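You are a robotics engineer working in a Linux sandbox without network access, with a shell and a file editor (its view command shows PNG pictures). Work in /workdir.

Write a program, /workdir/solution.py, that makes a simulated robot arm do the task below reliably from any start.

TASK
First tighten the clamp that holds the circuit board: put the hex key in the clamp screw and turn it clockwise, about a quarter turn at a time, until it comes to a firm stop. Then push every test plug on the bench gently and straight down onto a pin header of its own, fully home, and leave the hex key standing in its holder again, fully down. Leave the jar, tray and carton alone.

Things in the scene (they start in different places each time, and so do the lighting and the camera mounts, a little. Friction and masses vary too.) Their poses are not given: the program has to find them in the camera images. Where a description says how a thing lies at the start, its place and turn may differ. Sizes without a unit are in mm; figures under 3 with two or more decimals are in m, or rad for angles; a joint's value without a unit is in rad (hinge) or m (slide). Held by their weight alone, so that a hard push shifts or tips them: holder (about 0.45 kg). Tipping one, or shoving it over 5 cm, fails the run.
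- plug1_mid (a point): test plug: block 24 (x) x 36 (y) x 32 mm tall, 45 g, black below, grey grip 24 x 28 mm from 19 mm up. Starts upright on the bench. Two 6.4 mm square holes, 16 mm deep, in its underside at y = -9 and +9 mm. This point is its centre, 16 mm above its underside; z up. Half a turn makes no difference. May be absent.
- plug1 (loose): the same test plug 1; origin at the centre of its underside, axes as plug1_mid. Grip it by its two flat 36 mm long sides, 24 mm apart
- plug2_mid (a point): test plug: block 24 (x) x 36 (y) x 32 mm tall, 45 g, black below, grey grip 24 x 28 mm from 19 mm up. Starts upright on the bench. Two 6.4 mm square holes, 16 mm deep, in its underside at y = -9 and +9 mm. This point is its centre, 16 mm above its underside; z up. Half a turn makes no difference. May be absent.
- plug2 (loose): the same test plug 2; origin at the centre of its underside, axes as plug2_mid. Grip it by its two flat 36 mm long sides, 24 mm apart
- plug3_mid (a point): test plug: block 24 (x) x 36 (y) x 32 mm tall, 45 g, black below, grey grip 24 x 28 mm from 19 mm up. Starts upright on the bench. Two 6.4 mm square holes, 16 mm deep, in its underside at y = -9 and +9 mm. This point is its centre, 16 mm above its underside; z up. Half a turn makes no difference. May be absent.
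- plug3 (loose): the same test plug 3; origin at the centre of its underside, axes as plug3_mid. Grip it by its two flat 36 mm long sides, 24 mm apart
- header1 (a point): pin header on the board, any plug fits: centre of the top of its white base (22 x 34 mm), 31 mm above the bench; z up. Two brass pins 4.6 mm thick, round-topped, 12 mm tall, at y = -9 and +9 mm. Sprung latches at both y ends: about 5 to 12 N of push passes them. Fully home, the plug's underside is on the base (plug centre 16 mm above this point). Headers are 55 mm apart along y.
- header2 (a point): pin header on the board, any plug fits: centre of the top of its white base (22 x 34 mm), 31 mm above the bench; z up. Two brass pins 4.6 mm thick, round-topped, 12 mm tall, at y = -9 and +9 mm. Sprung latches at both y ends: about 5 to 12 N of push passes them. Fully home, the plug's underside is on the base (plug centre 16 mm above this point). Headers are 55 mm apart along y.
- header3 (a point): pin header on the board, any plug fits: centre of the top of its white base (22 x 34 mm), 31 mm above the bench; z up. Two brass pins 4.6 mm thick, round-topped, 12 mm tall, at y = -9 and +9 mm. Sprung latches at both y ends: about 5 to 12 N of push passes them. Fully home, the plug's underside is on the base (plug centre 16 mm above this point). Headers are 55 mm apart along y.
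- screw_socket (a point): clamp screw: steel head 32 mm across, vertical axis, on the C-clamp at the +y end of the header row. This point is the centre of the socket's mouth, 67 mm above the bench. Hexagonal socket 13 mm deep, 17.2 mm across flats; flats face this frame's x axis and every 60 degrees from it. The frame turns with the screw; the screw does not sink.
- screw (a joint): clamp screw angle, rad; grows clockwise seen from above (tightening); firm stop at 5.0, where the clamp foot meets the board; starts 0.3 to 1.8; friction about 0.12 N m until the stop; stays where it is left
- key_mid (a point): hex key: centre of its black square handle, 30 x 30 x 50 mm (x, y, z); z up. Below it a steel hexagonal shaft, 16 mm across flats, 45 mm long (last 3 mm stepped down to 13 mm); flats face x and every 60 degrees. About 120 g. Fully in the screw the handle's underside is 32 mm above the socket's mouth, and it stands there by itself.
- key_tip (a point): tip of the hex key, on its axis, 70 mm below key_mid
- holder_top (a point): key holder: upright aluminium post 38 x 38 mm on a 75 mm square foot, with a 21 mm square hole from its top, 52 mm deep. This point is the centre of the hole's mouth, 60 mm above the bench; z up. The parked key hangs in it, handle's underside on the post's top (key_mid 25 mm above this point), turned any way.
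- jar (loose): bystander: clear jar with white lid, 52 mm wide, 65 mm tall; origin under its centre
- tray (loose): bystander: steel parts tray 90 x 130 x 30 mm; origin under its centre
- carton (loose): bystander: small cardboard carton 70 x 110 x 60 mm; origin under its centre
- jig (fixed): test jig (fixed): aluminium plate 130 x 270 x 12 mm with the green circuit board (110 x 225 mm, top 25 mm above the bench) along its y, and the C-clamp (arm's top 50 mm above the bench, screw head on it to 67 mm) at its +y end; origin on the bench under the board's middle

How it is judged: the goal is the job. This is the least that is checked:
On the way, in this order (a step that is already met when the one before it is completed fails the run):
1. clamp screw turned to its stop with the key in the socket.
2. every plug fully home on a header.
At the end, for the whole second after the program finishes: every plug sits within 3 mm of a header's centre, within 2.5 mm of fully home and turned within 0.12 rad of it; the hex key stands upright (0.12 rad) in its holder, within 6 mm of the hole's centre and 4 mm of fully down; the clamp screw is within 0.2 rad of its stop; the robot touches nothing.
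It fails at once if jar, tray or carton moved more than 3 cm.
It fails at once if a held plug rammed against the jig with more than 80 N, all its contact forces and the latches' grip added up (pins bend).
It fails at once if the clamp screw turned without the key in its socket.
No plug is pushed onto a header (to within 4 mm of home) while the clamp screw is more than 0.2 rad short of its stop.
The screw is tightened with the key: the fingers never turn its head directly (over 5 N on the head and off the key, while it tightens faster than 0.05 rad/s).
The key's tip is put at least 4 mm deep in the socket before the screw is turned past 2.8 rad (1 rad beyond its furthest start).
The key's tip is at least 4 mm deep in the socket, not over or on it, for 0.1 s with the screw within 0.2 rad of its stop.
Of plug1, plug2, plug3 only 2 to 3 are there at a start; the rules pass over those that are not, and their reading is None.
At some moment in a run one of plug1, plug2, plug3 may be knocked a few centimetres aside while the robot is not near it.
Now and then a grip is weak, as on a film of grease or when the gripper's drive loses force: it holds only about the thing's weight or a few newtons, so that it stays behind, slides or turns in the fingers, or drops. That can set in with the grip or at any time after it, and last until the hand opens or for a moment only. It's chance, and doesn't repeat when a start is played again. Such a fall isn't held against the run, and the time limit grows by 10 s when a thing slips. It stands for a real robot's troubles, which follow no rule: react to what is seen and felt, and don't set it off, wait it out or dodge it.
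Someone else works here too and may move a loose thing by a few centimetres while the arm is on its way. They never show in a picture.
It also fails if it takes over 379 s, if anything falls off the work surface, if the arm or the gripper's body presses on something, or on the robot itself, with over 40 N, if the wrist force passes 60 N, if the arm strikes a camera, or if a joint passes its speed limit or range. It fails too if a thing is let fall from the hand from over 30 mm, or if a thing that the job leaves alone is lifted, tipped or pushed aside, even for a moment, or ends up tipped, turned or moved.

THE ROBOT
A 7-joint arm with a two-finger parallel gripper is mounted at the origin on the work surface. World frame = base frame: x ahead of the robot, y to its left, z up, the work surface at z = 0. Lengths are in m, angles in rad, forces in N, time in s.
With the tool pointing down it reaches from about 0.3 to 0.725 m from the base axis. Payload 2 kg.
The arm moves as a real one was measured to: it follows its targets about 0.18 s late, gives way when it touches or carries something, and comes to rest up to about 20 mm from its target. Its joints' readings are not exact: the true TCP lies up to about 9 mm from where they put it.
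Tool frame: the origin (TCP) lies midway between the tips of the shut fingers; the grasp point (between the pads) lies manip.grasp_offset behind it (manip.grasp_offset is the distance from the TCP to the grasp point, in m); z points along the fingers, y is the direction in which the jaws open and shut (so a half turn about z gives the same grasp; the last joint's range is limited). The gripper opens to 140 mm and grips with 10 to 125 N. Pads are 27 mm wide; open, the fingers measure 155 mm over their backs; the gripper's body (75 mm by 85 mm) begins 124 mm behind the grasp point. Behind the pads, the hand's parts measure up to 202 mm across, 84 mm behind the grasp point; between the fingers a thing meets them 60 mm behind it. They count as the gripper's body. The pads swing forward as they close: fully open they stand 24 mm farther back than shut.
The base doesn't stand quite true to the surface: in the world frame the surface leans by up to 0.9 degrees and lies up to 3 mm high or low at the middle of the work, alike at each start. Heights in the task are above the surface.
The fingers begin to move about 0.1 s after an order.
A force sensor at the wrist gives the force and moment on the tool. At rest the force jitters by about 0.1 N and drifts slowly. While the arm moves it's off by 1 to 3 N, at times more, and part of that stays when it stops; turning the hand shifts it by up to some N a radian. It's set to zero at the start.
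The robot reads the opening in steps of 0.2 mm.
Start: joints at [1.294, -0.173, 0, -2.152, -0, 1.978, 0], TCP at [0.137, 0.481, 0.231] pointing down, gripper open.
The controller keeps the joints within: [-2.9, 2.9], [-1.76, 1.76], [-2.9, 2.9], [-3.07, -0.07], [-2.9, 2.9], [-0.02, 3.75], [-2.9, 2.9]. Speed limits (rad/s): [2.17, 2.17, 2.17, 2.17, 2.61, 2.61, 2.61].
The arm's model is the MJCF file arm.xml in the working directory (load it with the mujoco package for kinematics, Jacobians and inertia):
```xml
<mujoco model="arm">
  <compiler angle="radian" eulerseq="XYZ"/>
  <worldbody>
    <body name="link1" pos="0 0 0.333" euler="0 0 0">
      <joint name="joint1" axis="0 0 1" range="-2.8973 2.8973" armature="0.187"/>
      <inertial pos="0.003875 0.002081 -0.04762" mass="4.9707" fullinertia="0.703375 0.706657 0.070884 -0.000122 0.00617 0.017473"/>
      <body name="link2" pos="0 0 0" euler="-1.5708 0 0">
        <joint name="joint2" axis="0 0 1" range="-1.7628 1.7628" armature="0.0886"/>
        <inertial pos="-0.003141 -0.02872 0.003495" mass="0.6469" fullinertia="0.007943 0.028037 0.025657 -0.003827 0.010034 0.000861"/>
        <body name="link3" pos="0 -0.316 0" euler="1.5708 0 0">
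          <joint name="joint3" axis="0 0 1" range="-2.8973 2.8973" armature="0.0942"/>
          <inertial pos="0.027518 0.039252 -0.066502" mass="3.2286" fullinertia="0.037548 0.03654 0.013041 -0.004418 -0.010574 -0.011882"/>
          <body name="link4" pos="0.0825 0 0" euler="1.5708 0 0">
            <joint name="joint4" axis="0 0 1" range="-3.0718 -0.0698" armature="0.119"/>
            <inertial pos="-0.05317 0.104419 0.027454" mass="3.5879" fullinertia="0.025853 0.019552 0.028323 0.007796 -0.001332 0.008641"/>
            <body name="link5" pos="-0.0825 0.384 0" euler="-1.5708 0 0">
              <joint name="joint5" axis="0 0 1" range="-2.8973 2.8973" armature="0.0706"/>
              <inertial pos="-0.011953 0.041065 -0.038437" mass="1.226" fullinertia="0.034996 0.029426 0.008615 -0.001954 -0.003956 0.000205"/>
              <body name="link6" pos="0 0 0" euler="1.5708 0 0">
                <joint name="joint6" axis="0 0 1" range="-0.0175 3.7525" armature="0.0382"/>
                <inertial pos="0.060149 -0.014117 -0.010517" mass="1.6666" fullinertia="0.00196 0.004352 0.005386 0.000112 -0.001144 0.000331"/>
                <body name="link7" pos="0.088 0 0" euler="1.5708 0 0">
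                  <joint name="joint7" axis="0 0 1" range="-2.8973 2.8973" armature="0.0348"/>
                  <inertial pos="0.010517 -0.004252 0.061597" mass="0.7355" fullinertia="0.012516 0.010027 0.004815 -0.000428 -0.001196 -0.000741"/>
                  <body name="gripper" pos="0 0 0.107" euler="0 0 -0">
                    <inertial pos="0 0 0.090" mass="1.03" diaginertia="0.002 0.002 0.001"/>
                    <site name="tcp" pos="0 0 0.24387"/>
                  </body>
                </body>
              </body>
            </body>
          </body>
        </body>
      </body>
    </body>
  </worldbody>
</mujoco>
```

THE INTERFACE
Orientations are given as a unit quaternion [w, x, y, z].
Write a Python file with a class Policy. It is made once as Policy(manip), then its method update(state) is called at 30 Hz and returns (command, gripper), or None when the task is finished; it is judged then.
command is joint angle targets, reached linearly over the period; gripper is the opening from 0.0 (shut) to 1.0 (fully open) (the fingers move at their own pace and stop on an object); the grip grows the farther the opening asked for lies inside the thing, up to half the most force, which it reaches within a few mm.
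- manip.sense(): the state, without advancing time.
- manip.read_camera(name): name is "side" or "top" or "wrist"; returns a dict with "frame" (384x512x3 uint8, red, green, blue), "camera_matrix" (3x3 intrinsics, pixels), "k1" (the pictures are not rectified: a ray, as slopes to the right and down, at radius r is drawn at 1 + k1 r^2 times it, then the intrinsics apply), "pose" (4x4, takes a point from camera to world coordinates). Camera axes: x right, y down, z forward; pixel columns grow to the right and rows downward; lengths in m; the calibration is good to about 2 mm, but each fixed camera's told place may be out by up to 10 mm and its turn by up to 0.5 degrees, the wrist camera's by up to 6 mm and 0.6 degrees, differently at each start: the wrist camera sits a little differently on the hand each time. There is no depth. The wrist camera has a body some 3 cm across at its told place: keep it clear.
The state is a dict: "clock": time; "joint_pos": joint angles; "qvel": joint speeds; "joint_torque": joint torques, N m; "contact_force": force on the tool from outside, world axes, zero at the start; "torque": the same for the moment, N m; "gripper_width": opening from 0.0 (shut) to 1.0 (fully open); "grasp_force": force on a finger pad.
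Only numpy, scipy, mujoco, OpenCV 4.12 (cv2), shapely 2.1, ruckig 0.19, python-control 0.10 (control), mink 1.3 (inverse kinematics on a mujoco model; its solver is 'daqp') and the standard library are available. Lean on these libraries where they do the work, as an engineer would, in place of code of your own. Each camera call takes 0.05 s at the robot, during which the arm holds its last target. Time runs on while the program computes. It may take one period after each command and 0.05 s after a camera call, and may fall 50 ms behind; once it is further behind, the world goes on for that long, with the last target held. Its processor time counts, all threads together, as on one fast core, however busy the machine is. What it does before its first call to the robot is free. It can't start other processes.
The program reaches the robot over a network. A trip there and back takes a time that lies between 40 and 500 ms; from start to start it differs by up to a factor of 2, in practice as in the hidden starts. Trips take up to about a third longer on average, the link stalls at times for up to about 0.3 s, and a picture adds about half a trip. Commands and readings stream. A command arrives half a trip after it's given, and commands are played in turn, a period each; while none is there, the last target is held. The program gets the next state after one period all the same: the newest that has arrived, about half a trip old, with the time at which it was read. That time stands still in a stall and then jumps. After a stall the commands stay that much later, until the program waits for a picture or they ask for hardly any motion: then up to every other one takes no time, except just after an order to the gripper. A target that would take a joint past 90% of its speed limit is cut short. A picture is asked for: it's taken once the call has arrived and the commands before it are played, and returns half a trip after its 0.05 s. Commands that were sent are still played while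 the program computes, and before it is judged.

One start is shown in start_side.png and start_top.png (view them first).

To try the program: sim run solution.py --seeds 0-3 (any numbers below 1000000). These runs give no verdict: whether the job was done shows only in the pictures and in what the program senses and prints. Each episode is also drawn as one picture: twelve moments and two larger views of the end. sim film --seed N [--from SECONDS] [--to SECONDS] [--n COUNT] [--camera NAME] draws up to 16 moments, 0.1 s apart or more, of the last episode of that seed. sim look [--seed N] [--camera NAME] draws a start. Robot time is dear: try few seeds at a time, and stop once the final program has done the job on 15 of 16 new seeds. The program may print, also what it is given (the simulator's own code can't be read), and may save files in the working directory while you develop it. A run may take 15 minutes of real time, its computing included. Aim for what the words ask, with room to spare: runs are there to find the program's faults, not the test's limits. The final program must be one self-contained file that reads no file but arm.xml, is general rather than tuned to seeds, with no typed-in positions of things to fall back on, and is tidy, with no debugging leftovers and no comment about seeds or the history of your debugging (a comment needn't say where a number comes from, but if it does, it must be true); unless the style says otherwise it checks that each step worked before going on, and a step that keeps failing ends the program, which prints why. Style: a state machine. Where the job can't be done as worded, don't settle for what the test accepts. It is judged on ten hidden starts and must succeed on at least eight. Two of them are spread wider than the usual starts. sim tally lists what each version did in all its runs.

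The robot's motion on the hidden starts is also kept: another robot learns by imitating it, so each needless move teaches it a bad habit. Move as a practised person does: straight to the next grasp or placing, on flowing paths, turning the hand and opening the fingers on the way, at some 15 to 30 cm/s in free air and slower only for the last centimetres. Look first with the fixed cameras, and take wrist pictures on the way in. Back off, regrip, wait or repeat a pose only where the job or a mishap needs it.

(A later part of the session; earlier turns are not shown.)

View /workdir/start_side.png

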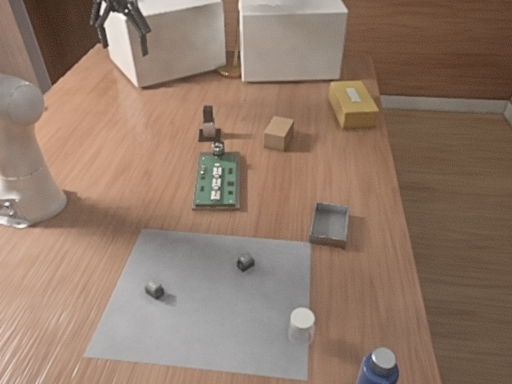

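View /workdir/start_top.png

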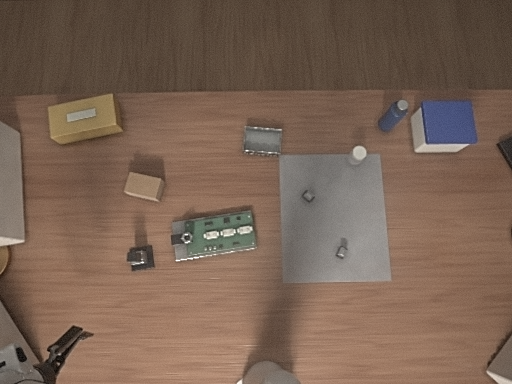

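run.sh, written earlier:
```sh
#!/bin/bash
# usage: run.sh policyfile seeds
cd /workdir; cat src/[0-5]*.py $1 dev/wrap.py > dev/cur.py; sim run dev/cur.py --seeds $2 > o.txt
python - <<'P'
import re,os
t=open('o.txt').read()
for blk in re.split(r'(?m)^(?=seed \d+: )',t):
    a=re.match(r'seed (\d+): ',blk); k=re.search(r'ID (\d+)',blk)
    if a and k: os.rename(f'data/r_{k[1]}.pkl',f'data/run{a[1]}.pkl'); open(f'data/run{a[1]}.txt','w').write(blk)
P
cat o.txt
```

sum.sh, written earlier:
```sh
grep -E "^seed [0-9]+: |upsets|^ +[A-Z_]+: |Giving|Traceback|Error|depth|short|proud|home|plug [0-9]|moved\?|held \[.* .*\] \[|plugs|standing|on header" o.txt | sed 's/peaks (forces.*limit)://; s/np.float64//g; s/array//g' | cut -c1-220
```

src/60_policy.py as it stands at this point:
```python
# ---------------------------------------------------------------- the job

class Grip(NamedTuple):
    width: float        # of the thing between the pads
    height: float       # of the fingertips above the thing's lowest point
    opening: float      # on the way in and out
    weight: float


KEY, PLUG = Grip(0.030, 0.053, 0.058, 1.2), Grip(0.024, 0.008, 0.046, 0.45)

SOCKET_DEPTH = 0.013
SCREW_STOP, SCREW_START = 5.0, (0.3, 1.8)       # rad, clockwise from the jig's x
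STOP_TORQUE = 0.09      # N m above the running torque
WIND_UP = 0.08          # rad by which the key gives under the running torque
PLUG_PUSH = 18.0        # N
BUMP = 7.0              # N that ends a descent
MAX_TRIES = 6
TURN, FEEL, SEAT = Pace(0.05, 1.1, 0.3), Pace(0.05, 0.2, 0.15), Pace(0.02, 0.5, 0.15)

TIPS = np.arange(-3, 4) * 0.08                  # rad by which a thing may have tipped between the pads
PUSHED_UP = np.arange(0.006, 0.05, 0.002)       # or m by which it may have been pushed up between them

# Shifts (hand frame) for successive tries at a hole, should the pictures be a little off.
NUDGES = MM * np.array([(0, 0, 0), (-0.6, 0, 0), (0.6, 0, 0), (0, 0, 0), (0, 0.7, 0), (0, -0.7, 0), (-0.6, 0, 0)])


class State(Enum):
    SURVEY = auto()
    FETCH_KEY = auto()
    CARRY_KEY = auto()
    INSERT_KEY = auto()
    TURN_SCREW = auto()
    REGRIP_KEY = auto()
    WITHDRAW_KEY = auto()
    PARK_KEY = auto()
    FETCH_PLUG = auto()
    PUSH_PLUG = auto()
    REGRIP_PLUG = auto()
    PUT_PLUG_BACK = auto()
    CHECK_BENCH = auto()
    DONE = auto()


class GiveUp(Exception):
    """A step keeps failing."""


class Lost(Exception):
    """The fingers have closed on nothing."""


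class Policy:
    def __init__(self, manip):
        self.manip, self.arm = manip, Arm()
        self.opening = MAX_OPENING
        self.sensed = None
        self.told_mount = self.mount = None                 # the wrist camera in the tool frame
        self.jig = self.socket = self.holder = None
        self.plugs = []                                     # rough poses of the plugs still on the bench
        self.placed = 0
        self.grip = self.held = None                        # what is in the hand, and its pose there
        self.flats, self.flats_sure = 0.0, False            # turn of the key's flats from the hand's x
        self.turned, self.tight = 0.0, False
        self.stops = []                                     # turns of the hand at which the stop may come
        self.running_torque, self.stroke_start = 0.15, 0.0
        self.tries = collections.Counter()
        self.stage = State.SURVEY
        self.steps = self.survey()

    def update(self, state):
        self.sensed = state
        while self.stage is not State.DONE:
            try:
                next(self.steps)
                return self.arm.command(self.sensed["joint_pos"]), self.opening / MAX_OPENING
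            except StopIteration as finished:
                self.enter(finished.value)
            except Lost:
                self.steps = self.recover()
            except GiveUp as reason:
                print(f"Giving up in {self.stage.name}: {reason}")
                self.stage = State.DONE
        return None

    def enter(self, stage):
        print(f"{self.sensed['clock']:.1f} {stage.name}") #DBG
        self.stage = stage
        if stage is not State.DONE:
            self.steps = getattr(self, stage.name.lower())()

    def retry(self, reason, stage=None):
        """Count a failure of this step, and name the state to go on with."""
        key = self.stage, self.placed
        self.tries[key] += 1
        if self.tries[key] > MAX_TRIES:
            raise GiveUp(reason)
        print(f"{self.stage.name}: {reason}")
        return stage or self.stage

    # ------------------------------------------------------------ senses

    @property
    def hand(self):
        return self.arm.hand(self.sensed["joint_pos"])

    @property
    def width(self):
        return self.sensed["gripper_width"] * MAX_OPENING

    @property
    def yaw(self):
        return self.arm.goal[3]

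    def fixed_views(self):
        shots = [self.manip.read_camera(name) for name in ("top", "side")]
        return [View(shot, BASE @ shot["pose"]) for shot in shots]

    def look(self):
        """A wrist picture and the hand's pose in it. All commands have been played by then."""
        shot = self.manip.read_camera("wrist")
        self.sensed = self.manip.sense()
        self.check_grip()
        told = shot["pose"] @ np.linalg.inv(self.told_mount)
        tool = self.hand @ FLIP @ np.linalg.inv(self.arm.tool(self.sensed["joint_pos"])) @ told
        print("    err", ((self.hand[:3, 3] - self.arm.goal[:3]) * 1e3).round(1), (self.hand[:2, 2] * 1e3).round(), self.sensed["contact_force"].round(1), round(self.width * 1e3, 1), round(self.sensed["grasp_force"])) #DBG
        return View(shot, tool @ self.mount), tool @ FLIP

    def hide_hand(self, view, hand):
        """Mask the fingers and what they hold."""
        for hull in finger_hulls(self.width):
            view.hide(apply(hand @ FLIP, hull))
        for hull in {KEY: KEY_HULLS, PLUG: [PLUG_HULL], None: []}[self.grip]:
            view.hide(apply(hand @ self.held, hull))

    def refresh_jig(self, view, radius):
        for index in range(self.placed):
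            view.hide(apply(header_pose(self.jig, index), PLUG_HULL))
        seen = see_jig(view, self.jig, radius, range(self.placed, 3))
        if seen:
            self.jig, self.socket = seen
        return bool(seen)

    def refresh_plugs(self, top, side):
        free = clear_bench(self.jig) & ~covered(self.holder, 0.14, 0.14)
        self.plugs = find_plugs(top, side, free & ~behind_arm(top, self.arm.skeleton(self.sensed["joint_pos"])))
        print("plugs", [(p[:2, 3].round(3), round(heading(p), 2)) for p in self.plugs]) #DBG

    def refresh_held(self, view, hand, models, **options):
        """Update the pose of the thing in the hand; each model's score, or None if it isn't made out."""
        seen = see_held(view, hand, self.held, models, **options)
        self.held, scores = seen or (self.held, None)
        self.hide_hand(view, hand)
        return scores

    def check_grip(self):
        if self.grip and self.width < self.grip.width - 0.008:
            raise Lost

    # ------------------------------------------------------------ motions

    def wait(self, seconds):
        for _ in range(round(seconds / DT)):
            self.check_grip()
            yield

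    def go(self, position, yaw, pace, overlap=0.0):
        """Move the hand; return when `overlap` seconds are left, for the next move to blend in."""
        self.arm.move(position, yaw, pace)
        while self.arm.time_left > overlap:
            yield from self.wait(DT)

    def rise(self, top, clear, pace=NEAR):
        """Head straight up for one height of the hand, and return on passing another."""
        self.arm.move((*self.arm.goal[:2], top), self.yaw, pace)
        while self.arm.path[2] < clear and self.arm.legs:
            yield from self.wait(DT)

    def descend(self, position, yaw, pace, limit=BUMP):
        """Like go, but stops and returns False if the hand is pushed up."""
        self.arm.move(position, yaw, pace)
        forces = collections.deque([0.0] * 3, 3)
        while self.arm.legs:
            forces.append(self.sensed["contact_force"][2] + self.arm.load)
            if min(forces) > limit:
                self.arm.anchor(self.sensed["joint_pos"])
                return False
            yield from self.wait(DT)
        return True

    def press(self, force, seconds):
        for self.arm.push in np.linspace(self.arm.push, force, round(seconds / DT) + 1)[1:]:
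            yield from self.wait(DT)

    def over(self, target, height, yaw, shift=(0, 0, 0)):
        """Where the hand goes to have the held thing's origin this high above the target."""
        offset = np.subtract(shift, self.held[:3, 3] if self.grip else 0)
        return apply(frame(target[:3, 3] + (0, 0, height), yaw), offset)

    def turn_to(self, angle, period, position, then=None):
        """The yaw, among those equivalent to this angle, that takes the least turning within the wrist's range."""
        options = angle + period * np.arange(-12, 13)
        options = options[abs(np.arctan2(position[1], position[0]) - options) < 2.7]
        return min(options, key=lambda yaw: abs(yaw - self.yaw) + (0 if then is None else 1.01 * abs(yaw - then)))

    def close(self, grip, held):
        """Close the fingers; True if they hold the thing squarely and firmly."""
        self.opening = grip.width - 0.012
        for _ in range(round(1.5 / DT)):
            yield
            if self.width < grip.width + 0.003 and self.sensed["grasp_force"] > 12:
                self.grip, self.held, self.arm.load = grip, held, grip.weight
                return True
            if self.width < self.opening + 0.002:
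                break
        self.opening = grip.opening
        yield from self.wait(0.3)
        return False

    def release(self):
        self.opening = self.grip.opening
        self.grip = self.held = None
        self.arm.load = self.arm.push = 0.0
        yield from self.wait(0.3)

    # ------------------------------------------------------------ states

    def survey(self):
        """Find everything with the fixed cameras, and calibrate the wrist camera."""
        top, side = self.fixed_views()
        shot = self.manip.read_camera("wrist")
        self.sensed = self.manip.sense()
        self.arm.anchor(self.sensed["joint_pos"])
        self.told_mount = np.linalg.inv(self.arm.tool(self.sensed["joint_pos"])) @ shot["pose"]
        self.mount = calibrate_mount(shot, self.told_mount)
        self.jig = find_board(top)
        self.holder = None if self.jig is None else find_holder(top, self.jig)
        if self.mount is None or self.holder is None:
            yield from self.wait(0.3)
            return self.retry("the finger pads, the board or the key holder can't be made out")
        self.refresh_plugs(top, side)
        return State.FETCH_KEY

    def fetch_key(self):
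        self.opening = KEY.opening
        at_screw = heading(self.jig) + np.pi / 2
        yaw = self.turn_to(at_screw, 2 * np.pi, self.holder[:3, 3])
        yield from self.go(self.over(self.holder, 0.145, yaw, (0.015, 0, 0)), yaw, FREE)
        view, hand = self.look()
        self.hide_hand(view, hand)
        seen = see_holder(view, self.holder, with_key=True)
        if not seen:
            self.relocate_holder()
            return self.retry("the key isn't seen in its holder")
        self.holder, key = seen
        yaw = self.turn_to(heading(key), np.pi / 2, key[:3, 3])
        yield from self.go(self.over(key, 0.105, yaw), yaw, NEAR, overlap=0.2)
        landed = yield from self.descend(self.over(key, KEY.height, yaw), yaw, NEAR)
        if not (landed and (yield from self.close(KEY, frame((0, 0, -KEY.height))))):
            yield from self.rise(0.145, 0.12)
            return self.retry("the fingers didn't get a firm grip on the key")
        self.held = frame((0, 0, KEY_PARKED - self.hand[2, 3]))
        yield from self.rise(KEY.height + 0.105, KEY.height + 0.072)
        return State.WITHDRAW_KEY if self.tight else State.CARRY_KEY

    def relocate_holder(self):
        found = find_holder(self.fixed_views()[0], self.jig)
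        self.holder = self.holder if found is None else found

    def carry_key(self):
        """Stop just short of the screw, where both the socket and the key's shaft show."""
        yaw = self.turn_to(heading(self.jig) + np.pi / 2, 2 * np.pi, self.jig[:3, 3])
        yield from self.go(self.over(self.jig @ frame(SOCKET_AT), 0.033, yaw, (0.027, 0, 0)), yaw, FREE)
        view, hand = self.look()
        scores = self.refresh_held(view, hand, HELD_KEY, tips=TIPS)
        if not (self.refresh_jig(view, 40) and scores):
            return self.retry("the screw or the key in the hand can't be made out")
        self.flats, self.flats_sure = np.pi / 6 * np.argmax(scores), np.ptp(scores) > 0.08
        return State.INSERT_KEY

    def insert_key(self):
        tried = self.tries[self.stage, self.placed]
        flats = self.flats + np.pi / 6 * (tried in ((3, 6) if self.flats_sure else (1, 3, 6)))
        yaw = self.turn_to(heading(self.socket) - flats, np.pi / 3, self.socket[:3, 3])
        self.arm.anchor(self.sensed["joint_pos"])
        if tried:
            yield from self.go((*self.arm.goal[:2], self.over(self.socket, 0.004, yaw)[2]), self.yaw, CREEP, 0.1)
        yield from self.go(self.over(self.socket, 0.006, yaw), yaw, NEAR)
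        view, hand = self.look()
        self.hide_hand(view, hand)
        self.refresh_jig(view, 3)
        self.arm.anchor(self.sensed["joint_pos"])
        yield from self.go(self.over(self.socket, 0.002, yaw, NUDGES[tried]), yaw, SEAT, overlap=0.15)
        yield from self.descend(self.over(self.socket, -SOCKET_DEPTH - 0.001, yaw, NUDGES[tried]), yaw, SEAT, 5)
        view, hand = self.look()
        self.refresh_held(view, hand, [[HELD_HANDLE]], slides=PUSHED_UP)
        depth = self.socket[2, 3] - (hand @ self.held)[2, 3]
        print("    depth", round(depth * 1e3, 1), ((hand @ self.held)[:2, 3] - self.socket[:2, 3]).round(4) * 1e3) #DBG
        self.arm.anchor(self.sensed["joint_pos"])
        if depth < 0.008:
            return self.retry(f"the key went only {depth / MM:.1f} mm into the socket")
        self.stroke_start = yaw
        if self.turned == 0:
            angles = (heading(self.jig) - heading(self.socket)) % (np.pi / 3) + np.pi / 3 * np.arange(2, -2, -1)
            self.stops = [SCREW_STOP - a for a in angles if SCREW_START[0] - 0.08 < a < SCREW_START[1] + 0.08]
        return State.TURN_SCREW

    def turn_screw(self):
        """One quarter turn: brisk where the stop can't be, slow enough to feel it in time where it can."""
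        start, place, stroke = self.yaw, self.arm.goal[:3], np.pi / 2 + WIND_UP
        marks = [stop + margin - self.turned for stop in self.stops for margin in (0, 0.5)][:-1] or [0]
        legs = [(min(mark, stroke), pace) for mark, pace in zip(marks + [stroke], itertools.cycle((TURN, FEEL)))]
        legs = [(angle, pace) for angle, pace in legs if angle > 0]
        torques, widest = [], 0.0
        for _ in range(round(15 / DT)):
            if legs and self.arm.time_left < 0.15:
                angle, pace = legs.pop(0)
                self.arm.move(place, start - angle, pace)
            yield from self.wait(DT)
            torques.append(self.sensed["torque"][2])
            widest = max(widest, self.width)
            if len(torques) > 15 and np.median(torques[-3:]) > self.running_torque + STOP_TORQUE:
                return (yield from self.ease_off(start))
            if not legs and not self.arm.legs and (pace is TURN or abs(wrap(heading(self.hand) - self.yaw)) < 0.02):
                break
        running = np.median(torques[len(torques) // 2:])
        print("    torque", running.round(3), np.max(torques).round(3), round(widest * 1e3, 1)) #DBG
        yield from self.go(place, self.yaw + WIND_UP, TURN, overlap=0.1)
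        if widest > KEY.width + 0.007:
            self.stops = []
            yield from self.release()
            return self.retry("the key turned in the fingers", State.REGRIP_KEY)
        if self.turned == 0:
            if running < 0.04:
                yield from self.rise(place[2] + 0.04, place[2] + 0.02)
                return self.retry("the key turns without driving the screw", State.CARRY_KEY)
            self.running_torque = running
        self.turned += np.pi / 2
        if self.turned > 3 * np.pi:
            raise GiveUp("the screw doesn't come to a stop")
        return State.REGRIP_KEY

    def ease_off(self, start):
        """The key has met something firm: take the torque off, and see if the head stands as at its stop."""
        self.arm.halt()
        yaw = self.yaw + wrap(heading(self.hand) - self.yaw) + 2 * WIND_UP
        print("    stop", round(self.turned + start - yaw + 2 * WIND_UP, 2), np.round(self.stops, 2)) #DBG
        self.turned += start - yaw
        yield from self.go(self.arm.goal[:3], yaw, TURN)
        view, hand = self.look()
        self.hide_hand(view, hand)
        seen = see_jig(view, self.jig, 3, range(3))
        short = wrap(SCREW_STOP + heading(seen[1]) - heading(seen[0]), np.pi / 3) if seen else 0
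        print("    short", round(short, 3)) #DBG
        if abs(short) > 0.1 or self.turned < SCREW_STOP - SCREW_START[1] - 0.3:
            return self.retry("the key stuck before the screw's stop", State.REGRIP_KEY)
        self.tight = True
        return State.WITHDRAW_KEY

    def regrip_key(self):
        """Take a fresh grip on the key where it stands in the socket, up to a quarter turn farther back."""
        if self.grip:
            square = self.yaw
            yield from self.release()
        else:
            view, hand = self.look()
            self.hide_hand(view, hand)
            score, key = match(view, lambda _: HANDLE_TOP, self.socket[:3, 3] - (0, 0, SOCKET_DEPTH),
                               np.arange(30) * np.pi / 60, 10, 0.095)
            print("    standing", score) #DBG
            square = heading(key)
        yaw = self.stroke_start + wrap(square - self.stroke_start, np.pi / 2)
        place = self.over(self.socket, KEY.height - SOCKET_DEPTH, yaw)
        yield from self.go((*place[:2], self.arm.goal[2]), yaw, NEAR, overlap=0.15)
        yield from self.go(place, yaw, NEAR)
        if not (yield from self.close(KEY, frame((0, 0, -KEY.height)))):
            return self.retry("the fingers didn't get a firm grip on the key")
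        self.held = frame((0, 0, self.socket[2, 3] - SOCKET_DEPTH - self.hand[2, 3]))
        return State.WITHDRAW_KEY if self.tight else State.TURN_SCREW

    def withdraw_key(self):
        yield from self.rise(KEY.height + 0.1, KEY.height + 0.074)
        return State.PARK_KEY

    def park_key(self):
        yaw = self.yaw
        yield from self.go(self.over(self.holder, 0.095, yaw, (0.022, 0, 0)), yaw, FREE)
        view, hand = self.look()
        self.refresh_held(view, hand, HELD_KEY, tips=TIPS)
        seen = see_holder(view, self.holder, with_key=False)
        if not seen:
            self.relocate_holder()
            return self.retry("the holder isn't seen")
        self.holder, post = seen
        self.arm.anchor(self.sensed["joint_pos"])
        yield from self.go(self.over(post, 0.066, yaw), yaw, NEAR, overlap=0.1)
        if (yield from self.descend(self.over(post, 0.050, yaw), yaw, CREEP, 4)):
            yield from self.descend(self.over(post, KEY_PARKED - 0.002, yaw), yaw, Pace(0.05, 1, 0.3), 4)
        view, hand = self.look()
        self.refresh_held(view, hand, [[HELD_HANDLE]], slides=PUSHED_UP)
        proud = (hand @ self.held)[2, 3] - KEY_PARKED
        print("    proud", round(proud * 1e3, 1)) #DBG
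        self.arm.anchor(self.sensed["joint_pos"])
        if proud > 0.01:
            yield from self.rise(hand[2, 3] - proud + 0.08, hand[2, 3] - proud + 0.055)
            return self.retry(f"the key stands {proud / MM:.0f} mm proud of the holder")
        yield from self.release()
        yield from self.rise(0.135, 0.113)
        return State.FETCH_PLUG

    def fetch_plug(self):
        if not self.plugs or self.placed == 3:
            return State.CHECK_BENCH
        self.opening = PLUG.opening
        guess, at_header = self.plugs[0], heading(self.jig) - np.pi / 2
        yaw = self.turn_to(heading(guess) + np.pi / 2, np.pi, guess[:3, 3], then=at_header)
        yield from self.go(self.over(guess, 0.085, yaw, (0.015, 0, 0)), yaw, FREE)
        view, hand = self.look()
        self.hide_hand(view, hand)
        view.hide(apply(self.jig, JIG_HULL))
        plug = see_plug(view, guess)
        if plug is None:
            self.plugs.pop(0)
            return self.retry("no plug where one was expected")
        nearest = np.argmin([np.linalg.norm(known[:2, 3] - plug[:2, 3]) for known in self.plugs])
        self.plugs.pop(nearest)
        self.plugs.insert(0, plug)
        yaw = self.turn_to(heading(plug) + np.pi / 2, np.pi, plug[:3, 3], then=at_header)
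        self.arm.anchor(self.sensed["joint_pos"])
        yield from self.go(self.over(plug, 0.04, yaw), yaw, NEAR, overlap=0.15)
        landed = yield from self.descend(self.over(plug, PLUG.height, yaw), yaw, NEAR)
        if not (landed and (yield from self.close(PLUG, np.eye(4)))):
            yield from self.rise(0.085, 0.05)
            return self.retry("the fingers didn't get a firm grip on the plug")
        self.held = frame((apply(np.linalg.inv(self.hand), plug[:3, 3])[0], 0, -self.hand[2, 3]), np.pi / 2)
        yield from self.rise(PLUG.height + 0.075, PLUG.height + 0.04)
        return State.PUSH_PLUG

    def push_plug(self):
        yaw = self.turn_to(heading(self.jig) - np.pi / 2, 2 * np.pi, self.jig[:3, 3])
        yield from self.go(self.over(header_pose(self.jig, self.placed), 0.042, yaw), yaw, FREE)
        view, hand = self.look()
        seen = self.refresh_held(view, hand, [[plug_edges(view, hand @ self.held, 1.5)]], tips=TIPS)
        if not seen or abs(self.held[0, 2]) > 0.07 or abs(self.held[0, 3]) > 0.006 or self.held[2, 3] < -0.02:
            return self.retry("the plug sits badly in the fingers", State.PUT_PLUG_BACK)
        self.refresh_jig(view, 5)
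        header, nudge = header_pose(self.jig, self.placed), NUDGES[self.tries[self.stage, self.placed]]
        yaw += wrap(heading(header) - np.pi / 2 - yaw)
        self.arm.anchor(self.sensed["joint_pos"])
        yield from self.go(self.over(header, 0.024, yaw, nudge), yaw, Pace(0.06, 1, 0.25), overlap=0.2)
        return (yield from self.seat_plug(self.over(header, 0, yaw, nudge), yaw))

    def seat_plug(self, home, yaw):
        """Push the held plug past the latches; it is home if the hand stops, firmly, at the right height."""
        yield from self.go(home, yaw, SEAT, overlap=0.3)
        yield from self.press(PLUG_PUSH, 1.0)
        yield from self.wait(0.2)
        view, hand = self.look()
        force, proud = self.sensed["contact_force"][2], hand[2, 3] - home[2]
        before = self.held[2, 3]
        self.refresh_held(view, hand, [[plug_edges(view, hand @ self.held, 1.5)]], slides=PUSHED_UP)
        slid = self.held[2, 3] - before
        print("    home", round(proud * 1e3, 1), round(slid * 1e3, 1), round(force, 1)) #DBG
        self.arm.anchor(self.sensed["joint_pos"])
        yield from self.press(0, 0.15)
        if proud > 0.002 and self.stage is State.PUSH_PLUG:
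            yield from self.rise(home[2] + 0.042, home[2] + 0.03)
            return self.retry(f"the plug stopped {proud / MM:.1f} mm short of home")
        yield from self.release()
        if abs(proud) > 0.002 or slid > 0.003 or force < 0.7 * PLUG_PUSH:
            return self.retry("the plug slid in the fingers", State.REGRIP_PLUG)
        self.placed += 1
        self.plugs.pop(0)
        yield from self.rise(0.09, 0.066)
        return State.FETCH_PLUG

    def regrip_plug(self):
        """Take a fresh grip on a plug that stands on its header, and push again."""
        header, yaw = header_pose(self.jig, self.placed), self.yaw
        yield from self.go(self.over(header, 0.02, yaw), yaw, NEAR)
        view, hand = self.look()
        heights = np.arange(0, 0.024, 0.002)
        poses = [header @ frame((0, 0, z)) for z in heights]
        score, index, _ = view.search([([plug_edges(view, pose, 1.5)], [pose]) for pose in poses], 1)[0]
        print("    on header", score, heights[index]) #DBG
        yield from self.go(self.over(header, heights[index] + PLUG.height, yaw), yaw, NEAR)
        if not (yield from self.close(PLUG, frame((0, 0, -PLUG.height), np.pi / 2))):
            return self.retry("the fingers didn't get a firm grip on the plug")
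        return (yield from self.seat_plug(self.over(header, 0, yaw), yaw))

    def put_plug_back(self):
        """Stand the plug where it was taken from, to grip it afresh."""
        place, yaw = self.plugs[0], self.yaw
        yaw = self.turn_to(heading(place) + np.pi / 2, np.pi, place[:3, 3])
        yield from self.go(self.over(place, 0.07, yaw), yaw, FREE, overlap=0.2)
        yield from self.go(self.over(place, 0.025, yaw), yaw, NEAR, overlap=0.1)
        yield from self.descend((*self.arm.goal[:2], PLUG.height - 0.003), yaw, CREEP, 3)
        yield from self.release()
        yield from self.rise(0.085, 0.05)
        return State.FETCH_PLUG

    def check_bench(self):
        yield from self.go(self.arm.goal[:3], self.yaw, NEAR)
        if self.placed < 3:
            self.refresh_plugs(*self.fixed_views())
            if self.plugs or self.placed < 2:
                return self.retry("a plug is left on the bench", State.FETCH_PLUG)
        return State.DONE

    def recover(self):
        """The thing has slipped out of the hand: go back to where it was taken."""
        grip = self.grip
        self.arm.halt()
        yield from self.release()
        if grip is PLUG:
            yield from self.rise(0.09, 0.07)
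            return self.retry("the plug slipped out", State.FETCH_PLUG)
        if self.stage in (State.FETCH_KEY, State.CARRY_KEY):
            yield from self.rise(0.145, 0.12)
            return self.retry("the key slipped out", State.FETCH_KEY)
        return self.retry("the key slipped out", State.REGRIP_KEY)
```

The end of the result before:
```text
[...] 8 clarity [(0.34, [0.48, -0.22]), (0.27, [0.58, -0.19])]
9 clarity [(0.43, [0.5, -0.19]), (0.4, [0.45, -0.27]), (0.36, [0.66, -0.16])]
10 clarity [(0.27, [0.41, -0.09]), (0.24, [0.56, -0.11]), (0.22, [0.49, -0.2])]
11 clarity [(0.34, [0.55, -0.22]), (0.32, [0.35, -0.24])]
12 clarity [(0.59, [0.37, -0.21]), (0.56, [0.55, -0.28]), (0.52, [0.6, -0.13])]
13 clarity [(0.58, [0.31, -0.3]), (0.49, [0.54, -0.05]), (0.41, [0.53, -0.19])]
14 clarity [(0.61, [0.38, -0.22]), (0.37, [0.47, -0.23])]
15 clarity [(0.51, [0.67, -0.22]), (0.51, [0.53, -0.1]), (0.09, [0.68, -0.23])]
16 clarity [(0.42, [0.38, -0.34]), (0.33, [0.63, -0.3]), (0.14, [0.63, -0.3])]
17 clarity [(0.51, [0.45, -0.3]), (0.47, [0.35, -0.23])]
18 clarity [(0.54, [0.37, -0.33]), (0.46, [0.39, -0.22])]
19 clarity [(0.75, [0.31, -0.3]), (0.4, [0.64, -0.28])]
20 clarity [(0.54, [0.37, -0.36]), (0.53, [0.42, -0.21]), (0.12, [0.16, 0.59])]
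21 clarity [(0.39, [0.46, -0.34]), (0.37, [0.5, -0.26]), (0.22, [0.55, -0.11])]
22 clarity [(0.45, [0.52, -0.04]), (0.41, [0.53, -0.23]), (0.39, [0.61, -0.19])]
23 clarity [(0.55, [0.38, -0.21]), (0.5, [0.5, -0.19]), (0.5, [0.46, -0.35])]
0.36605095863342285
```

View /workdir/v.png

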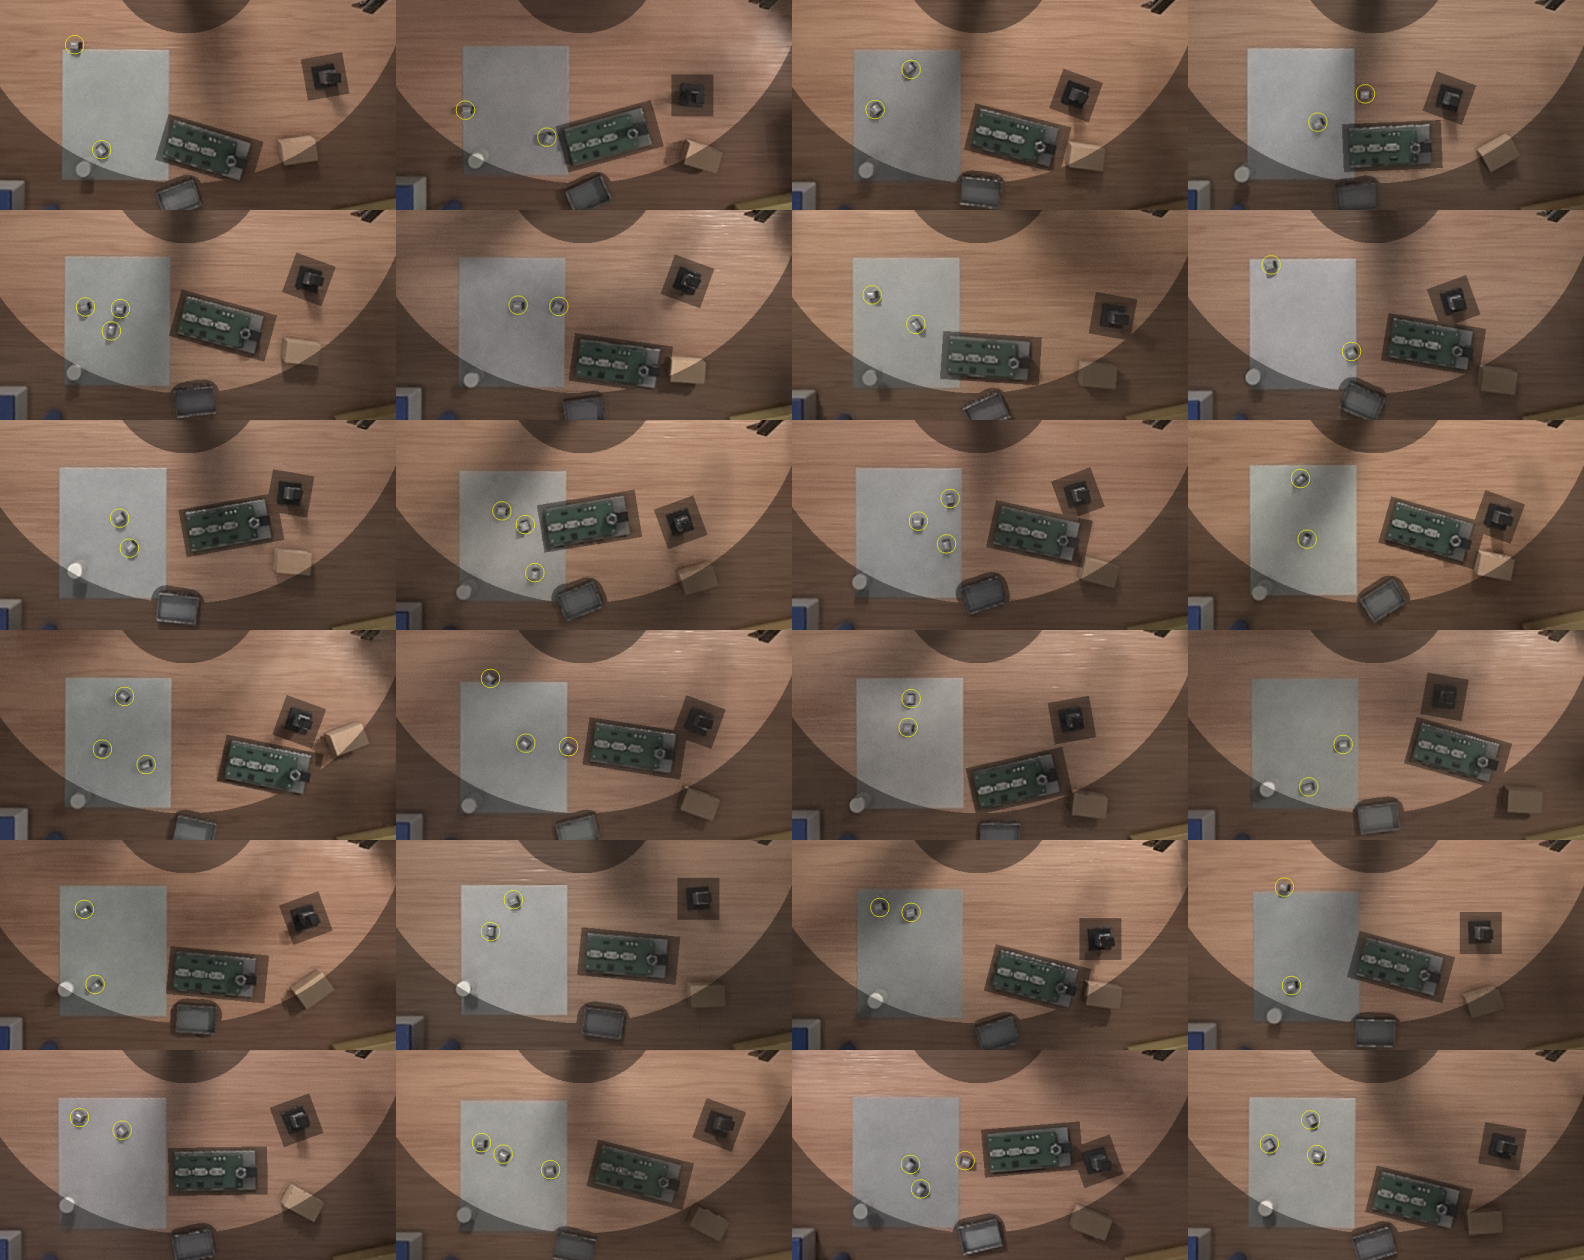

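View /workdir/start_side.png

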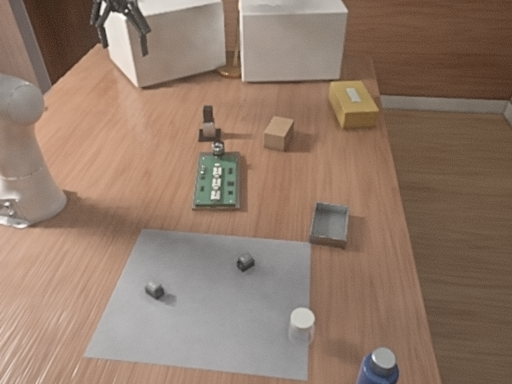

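```bash
cd /workdir; python - <<'P'
s=open('src/60_policy.py').read()
def rep(a,b):
    global s
    assert s.count(a)==1,(a,s.count(a)); s=s.replace(a,b)
def between(a,b,new):
    global s
    i=s.index(a); j=s.index(b,i) if b else len(s); s=s[:i]+new+s[j:]
rep("    CHECK_BENCH = auto()\n","    SEARCH_BENCH = auto()\n")
rep('''        self.plugs = []                                     # rough poses of the plugs still on the bench
''','''        self.lookout = None                                 # a place of the hand that hides nothing on the bench
        self.free = self.spots = None                       # where a plug can stand; side_spots at the survey
        self.surveyed, self.plugs = [], []                  # the plugs still on the bench, as surveyed and now
''')
rep('''        self.turned, self.tight = 0.0, False
''','''        self.key_in_socket = False                          # or in the holder, when it last stood anywhere
        self.turned, self.tight = 0.0, False
''')
between("    def fixed_views(self):","    def look(self)",'''    def fixed_view(self, name):
        shot = self.manip.read_camera(name)
        return View(shot, BASE @ shot["pose"])

''')
between("    def refresh_plugs(","    def refresh_held",'''    def survey_plugs(self, top, side):
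        """List the plugs on the bench, the nearest to the board first."""
        self.free = clear_bench(self.jig) & ~covered(self.holder, 0.14, 0.14) & ~find_tray(top, self.jig)
        found = find_plugs(top, side, self.free)[:len(HEADER_Y) - self.placed]
        self.surveyed = sorted(found, key=lambda plug: apart(plug, self.jig))
        self.plugs, self.spots = list(self.surveyed), side_spots(side)
        print("plugs", [(p[:2, 3].round(3), round(heading(p), 2)) for p in self.plugs]) #DBG

''')
between("    def release(self):","    # ------------------------------------------------------------ states",'''    def release(self, glance=False):
        """Let go; with glance, see meanwhile whether the plugs on the bench have been moved."""
        self.opening = self.grip.opening
        self.grip = self.held = None
        self.arm.load = self.arm.push = 0.0
        if glance and self.plugs:
            yield from self.wait(0.15)
            self.plugs = follow_plugs(self.surveyed, self.spots, side_spots(self.fixed_view("side")), self.free)
        else:
            yield from self.wait(0.3)

''')
rep('''        top, side = self.fixed_views()
        shot''','''        top, side = self.fixed_view("top"), self.fixed_view("side")
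        shot''')
rep('''        self.refresh_plugs(top, side)
''','''        self.lookout = self.arm.goal
        self.survey_plugs(top, side)
''')
rep("find_holder(self.fixed_views()[0], self.jig)",'find_holder(self.fixed_view("top"), self.jig)')
rep('''        self.holder, key = seen
''','''        self.holder, key = seen
        if self.tight:
            return State.FETCH_PLUG
''')
rep('''        return State.WITHDRAW_KEY if self.tight else State.CARRY_KEY
''','''        return State.CARRY_KEY
''')
rep('''        self.stroke_start = yaw
''','''        self.stroke_start, self.key_in_socket = yaw, True
''')
rep('''            print("    standing", score) #DBG
''','''            print("    standing", score) #DBG
            if score < 0.3:
                raise GiveUp("the key has fallen, and doesn't stand in the socket")
''')
rep('''        self.arm.anchor(self.sensed["joint_pos"])
        yield from self.go(self.over(post, 0.066''','''        self.key_in_socket = False
        self.arm.anchor(self.sensed["joint_pos"])
        yield from self.go(self.over(post, 0.066''')
rep('''        yield from self.release()
        yield from self.rise(0.135, 0.113)''','''        yield from self.release(glance=True)
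        yield from self.rise(0.135, 0.113)''')
between("    def fetch_plug(self):","        yaw = self.turn_to(heading(plug) + np.pi / 2",'''    def fetch_plug(self):
        if not self.plugs:
            yield from self.go(self.arm.goal[:3], self.yaw, NEAR)
            return State.DONE if self.placed >= FEWEST_PLUGS else self.retry("a plug is missing", State.SEARCH_BENCH)
        self.opening = PLUG.opening
        guess, at_header = self.plugs[0], heading(self.jig) - np.pi / 2
        yaw = self.turn_to(heading(guess) + np.pi / 2, np.pi, guess[:3, 3], then=at_header)
        yield from self.go(self.over(guess, 0.085, yaw, (0.025, 0, 0)), yaw, FREE)
        view, hand = self.look()
        self.hide_hand(view, hand)
        view.hide(apply(self.jig, JIG_HULL))
        plug = see_plug(view, guess)
        if plug is None or not self.free[near(plug[:2, 3], 0.015)].any():
            return self.retry("no plug stands where one was expected", State.SEARCH_BENCH)
        nearest = np.argmin([apart(known, plug) for known in self.plugs])
        self.plugs.pop(nearest)
        self.plugs.insert(0, plug)
        self.surveyed.insert(0, self.surveyed.pop(nearest))
''')
between('''        yield from self.release()
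        if abs(proud) > 0.002''',"        yield from self.rise(0.09, 0.066)",'''        if abs(proud) > 0.002 or slid > 0.003 or force < 0.7 * PLUG_PUSH:
            yield from self.release()
            return self.retry("the plug slid in the fingers", State.REGRIP_PLUG)
        self.placed += 1
        del self.plugs[0], self.surveyed[0]
        yield from self.release(glance=True)
''')
between("    def check_bench(self):",None,'''    def search_bench(self):
        """Take the arm out of the fixed cameras' way and survey the plugs afresh."""
        expected = len(self.plugs)
        yield from self.rise(self.lookout[2], 0.15, FREE)
        yield from self.go(self.lookout[:3], self.lookout[3], FREE)
        self.survey_plugs(self.fixed_view("top"), self.fixed_view("side"))
        if len(self.plugs) < expected:
            return self.retry("a plug can't be found on the bench")
        return State.FETCH_PLUG

    def recover(self):
        """The thing has slipped out of the hand: go back to where it last stood."""
        grip = self.grip
        self.arm.halt()
        yield from self.release()
        if grip is PLUG:
            yield from self.rise(0.09, 0.07)
            return self.retry("the plug slipped out", State.FETCH_PLUG)
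        yield from self.rise(0.17, 0.16)
        if not self.key_in_socket:
            return self.retry("the key slipped out", State.FETCH_KEY)
        yield from self.go(self.over(self.socket, 0.1, self.yaw), self.yaw, FREE)
        return self.retry("the key slipped out", State.REGRIP_KEY)
''')
rep("MAX_TRIES = 6\n","MAX_TRIES = 6\nFEWEST_PLUGS = 2\n")
open('src/60_policy.py','w').write(s)
P
dev/run.sh src/60_policy.py 6,11,12,13,14,15 >/dev/null; sh dev/sum.sh; grep -E "follow|^seed" o.txt
```

```text
seed 6: ran (59.49 s, 0.36 s of it while the program computed)
   {'wrist_N': 16.27, 'joint_speed': 0.53}; upsets: ['plug1 knocked at 18.4 s']
    plugs [(([ 0.532, -0.207]), (2.27)), (([ 0.432, -0.353]), (0.17))]
        4 held [0.63 0.72] [-0.5, 0.3, 0.2, -7.8] [0.89, 1.0]
        6 held [0.66] [-0.2, 0.0, 0.1, 3.7] [0.84]
        depth 12.8 [ 0.1 -0.2]
        short 0.015
        8 held [0.62 0.7 ] [-0.8, 0.2, 0.1, -8.6] [0.69, 1.0]
        9 held [0.57] [-0.2, 0.0, 0.2, 6.4] [0.8]
        proud 0.1
        11 plug 0.46 True [547.2, -140.2, -0.0, 2196.7] [0.51]
        12 held [0.54] [0.8, -0.2, -0.3, -4.2] [0.75]
        13 held [0.52] [-0.0, -0.0, -0.1, 1.0] [0.63]
        home -0.7 -0.1 16.1
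        15 plug 0.59 True [433.0, -351.9, 0.0, 73.5] [0.71]
        16 held [0.53] [0.4, -0.2, -0.2, -4.6] [0.65]
        17 held [0.5] [-0.0, -0.0, -0.2, -0.9] [0.61]
        home -0.5 -0.2 16.5
seed 11: ran (67.7 s, 0.77 s of it while the program computed)
   {'wrist_N': 16.55, 'joint_speed': 0.69}; upsets: ['plug2 knocked at 21.6 s']
    plugs [(([ 0.547, -0.224]), (1.22)), (([ 0.345, -0.244]), (0.7))]
        4 held [0.61 0.67] [-0.5, 0.4, 0.0, -8.6] [0.89, 0.85]
        6 held [0.68] [0.0, 0.0, 0.2, 4.5] [0.84]
        depth 13.2 [-0.1 -0.5]
        short 0.011
        moved? 0.22 0.63 [-0.0096  0.     -0.012   0.08  ]
        8 held [0.63 0.6 ] [-9.0, -0.0, -15.7, 100.8] [0.76, 0.22]
        9 held [0.75] [-0.1, -0.0, -0.1, 4.3] [0.73]
        proud 55.0
    PARK_KEY: the key stands 55 mm proud of the holder
        10 held [0.55 0.5 ] [-0.7, 0.0, 0.2, 24.5] [0.87, 0.59]
        11 held [0.8] [0.2, -0.0, -0.1, -4.7] [0.87]
        proud 55.5
    PARK_KEY: the key stands 55 mm proud of the holder
        12 held [0.57 0.51] [-0.8, 0.2, 0.3, 22.1] [0.89, 0.85]
        13 held [0.82] [-0.2, 0.0, 0.2, 4.2] [0.91]
        proud 56.3
    PARK_KEY: the key stands 56 mm proud of the holder
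        14 held [0.46 0.42] [-0.9, 0.2, 0.2, 24.4] [0.44, 0.7]
        15 held [0.77] [-0.6, -0.0, 0.1, 11.7] [0.49]
        proud 53.8
    PARK_KEY: the key stands 54 mm proud of the holder
        moved? 0.4 0.74 [ 0.0084  0.     -0.012  -0.16  ]
        16 held [0.73 0.74] [9.3, 0.0, -10.7, -174.2] [0.76, 0.27]
        17 held [0.6] [-0.0, 0.0, 0.1, -1.8] [0.82]
        proud -0.5
        19 plug 0.51 True [559.2, -226.6, 0.0, 1160.5] [0.74]
        20 held [0.58] [0.3, 0.1, -0.2, -3.7] [0.7]
        21 held [0.51] [-0.3, 0.1, -0.0, -0.5] [0.63]
        home -0.2 -0.0 16.7
        23 plug 0.54 True [408.7, -230.5, -0.0, 644.1] [0.63]
        24 held [0.56] [0.5, 0.0, -0.1, -4.4] [0.69]
        25 held [0.55] [0.3, 0.0, -0.0, -3.7] [0.67]
        home -0.3 -0.0 16.7
seed 12: ran (87.38 s, 0.66 s of it while the program computed)
   {'wrist_N': 16.36, 'joint_speed': 0.61}; upsets: ['plug1 knocked at 14.1 s']
    plugs [(([ 0.599, -0.133]), (0.35)), (([ 0.371, -0.206]), (2.44)), (([ 0.547, -0.279]), (1.22))]
        4 held [0.67 0.82] [-0.6, 0.1, -0.1, -6.6] [0.89, 1.0]
        6 held [0.72] [-0.1, -0.0, -0.0, 2.2] [0.87]
        depth 12.9 [-0.  0.]
    TURN_SCREW: the key turned in the fingers
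        standing 0.748521359761556
        short -0.02
        9 held [0.75 0.89] [0.2, -0.1, -0.2, -0.7] [0.91, 1.0]
        10 held [0.62] [0.0, -0.0, -0.1, 2.4] [0.69]
        proud -0.2
        12 plug 0.60 True [602.6, -140.1, -0.0, 345.0] [0.61]
        13 held [0.66] [0.8, 0.2, -0.3, -8.5] [0.7]
        14 held [0.62] [0.1, 0.3, -0.1, -4.2] [0.54]
        home -0.4 -0.1 16.5
        16 plug 0.59 True [444.8, -207.6, -0.0, 2544.2] [0.76]
        17 held [0.56] [0.8, 0.3, -0.0, -4.7] [0.61]
        18 held [0.62] [-0.0, 0.1, -0.1, -2.5] [0.56]
        home -1.1 -0.1 16.0
        20 plug 0.63 True [554.7, -287.4, -0.0, 1169.1] [0.61]
        21 held [0.63] [0.5, 0.4, -0.0, -3.2] [0.61]
        22 held [0.63] [-0.0, 0.0, -0.2, -2.7] [0.56]
        home -0.3 -0.2 16.3
seed 13: ran (125.42 s, 0.9 s of it while the program computed)
   {'wrist_N': 19.98, 'joint_speed': 0.75}; upsets: ['plug1 knocked at 45.0 s', 'plug1 was moved 32 mm at 53.2 s']
    plugs [(([ 0.54 , -0.045]), (2.62)), (([ 0.527, -0.187]), (2.62)), (([ 0.312, -0.305]), (2.44))]
        4 held [0.59 0.67] [-0.8, -0.1, 0.0, 0.9] [0.87, 0.77]
        6 held [0.64] [-0.1, 0.0, 0.1, 1.9] [0.87]
        depth 13.3 [0.3 0. ]
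    TURN_SCREW: the key turned in the fingers
        standing 0.7845288594563802
        short -0.058
        9 held [0.64 0.57] [-0.2, 0.5, 0.0, 2.2] [0.8, 0.48]
        10 held [0.63] [-0.0, 0.0, 0.0, -0.4] [0.84]
        proud 0.1
        12 plug 0.76 True [529.8, -50.4, -0.0, 2563.6] [0.7]
        13 held [0.55] [0.9, 0.1, 0.0, -5.6] [0.66]
        14 held [0.55] [0.0, -0.0, 0.2, 0.4] [0.55]
        home -0.4 0.2 16.4
        16 plug 0.55 True [506.8, -160.1, 0.0, 2519.8] [0.82]
        17 held [0.54] [0.5, 0.1, -0.0, -2.9] [0.6]
        18 held [0.53] [0.1, -0.0, -0.0, -2.1] [0.56]
        home 0.1 -0.0 16.7
        20 plug 0.21 True [293.6, -322.2, -0.0, 1433.4] [0.24]
        20 plug 0.31 False [177.5, -319.1, 0.0, 1795.3] [0.7]
    FETCH_PLUG: no plug stands where one was expected
    plugs [(([ 0.311, -0.303]), (2.44))]
        23 plug 0.71 True [298.2, -311.5, -0.0, 2410.0] [0.77]
        24 held [0.53] [0.7, 0.1, -0.0, -6.4] [0.63]
        25 held [0.48] [-2.4, -0.2, -0.1, 3.3] [0.49]
        home 5.8 -0.1 20.0
    PUSH_PLUG: the plug stopped 5.8 mm short of home
        26 held [0.48] [0.5, -0.1, -0.1, -7.1] [0.64]
        27 held [0.46] [-0.3, 0.1, -0.1, 2.3] [0.48]
        home 5.5 -0.1 19.7
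    PUSH_PLUG: the plug stopped 5.5 mm short of home
        28 held [0.48] [0.7, -0.1, -0.2, -11.6] [0.63]
        29 held [0.49] [-0.2, 0.1, -0.1, -0.3] [0.46]
        home 5.3 -0.1 19.5
    PUSH_PLUG: the plug stopped 5.3 mm short of home
        30 held [0.48] [0.4, -0.1, -0.1, -7.6] [0.6]
        31 held [0.5] [-0.0, 0.1, -0.2, -2.6] [0.54]
        home 5.0 -0.2 19.4
    PUSH_PLUG: the plug stopped 5.0 mm short of home
        32 held [0.5] [0.1, -0.2, -0.1, -1.4] [0.69]
        33 held [0.49] [0.0, 0.2, -0.1, -0.7] [0.52]
        home 4.7 -0.1 19.2
    PUSH_PLUG: the plug stopped 4.7 mm short of home
        34 held [0.5] [0.0, -0.0, -0.1, -2.0] [0.69]
        35 held [0.51] [0.1, 0.1, -0.1, -1.9] [0.58]
        home 4.5 -0.1 19.0
    PUSH_PLUG: the plug stopped 4.5 mm short of home
        36 held [0.5] [0.0, -0.2, -0.1, 1.1] [0.76]
        37 held [0.5] [0.1, 0.1, -0.1, -1.4] [0.58]
        home 4.3 -0.1 19.1
    Giving up in PUSH_PLUG: the plug stopped 4.3 mm short of home
seed 14: ran (56.38 s, 0.41 s of it while the program computed)
   {'wrist_N': 16.07, 'joint_speed': 0.57}; upsets: ['plug3 knocked at 44.6 s']
    plugs [(([ 0.475, -0.233]), (0.0)), (([ 0.378, -0.224]), (1.57))]
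        4 held [0.54 0.65] [0.1, 0.2, 0.1, -3.2] [0.84, 0.96]
        6 held [0.66] [-0.2, 0.0, 0.1, 1.7] [0.78]
        depth 13.4 [-0.2 -0.2]
        short -0.009
        8 held [0.46 0.51] [0.1, 0.1, 0.1, -7.2] [0.73, 0.81]
        9 held [0.49] [0.3, 0.0, -0.0, -3.6] [0.69]
        proud 0.7
        11 plug 0.51 True [477.1, -240.5, -0.0, 3064.9] [0.67]
        12 held [0.45] [1.2, 0.5, -0.1, -12.0] [0.67]
        moved? 0.44 0.39 [-0.0018  0.      0.008   0.    ]
        13 held [0.44] [0.2, 0.2, -0.2, -7.1] [0.58]
        home -0.7 -0.1 15.9
        15 plug 0.52 True [381.6, -231.3, -0.0, 1566.3] [0.59]
        moved? 0.39 0.44 [-0.0036  0.      0.021  -0.08  ]
        16 held [0.39] [1.3, 0.0, -0.2, -6.4] [0.58]
        moved? 0.42 0.38 [0.    0.    0.022 0.   ]
        17 held [0.42] [0.4, 0.2, -0.2, -4.5] [0.51]
        home -1.2 -0.2 15.7
seed 15: ran (64.87 s, 1.31 s of it while the program computed)
   {'wrist_N': 16.11, 'joint_speed': 0.61}; upsets: ['plug3 knocked at 31.7 s']
    plugs [(([ 0.531, -0.103]), (0.17)), (([ 0.674, -0.217]), (0.35))]
        4 held [0.63 0.73] [-0.3, 0.0, 0.0, -11.6] [0.71, 1.0]
        6 held [0.7] [-0.4, 0.0, 0.2, 5.0] [0.87]
        depth 13.0 [-0.3 -0.6]
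        short -0.014
        8 held [0.65 0.61] [1.4, 0.3, -0.0, -17.4] [0.73, 0.96]
        9 held [0.64] [-0.6, 0.0, 0.1, 8.8] [0.51]
        proud 0.6
        11 plug 0.61 True [531.0, -106.5, -0.0, 105.3] [0.63]
        12 held [0.68] [-0.4, 0.3, -0.2, -5.4] [0.69]
        13 held [0.67] [0.2, -0.1, -0.2, -2.9] [0.7]
        home -0.8 -0.2 16.5
        15 plug 0.20 False [648.6, -182.1, 0.0, 1047.2] [0.0]
        15 plug 0.29 True [834.6, -282.2, -0.0, 2800.1] [0.51]
    FETCH_PLUG: no plug stands where one was expected
    plugs []
    SEARCH_BENCH: a plug can't be found on the bench
    plugs []
    FETCH_PLUG: a plug is missing
    plugs []
    FETCH_PLUG: a plug is missing
    plugs []
    FETCH_PLUG: a plug is missing
    plugs []
    FETCH_PLUG: a plug is missing
    plugs []
    FETCH_PLUG: a plug is missing
    plugs []
    Giving up in FETCH_PLUG: a plug is missing
seed 6: ran (59.49 s, 0.36 s of it while the program computed)
        follow 0.85 0.0 0.95 [0.014 0.064]
        follow 0.75 0.75 0.01 [-0.004 -0.07 ]
        follow 0.75 0.73 0.02 [0.008 0.02 ]
seed 11: ran (67.7 s, 0.77 s of it while the program computed)
        follow 0.65 0.62 0.8 [-0.148 -0.002]
        follow 0.83 0.0 0.83 [0.052 0.014]
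        follow 0.83 0.0 0.89 [0.052 0.014]
seed 12: ran (87.38 s, 0.66 s of it while the program computed)
        follow 1.58 1.57 0.09 [-0.046 -0.142]
        follow 1.57 0.0 1.57 [0.074 0.008]
        follow 1.1 1.29 0.21 [0.    0.002]
        follow 1.57 0.0 1.57 [0.074 0.008]
        follow 1.1 1.3 0.23 [0.    0.002]
        follow 1.1 1.32 0.25 [0.    0.002]
seed 13: ran (125.42 s, 0.9 s of it while the program computed)
        follow 1.34 1.45 1.33 [-0.004 -0.084]
        follow 1.16 0.0 1.33 [0.01  0.066]
        follow 1.35 1.35 0.07 [-0.054  0.028]
        follow 1.16 0.0 1.38 [-0.004  0.04 ]
        follow 1.35 1.39 0.06 [0.    0.002]
        follow 1.35 1.36 0.05 [-0.038  0.052]
seed 14: ran (56.38 s, 0.41 s of it while the program computed)
        follow 1.53 1.55 0.03 [0. 0.]
        follow 1.34 1.33 0.05 [-0.064 -0.102]
        follow 1.34 1.3 0.05 [ 0.01  -0.082]
seed 15: ran (64.87 s, 1.31 s of it while the program computed)
        follow 1.62 1.59 0.08 [-0.032  0.046]
        follow 1.69 0.0 0.09 [ 0.004 -0.054]
        follow 1.69 0.0 0.07 [ 0.008 -0.056]
seed 6 drawn, picture: /workdir/pics/film_51_6.png
seed 11 drawn, picture: /workdir/pics/film_51_11.png
seed 12 drawn, picture: /workdir/pics/film_51_12.png
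seed 13 drawn, picture: /workdir/pics/film_51_13.png
seed 14 drawn, picture: /workdir/pics/film_51_14.png
seed 15 drawn, picture: /workdir/pics/film_51_15.png
```

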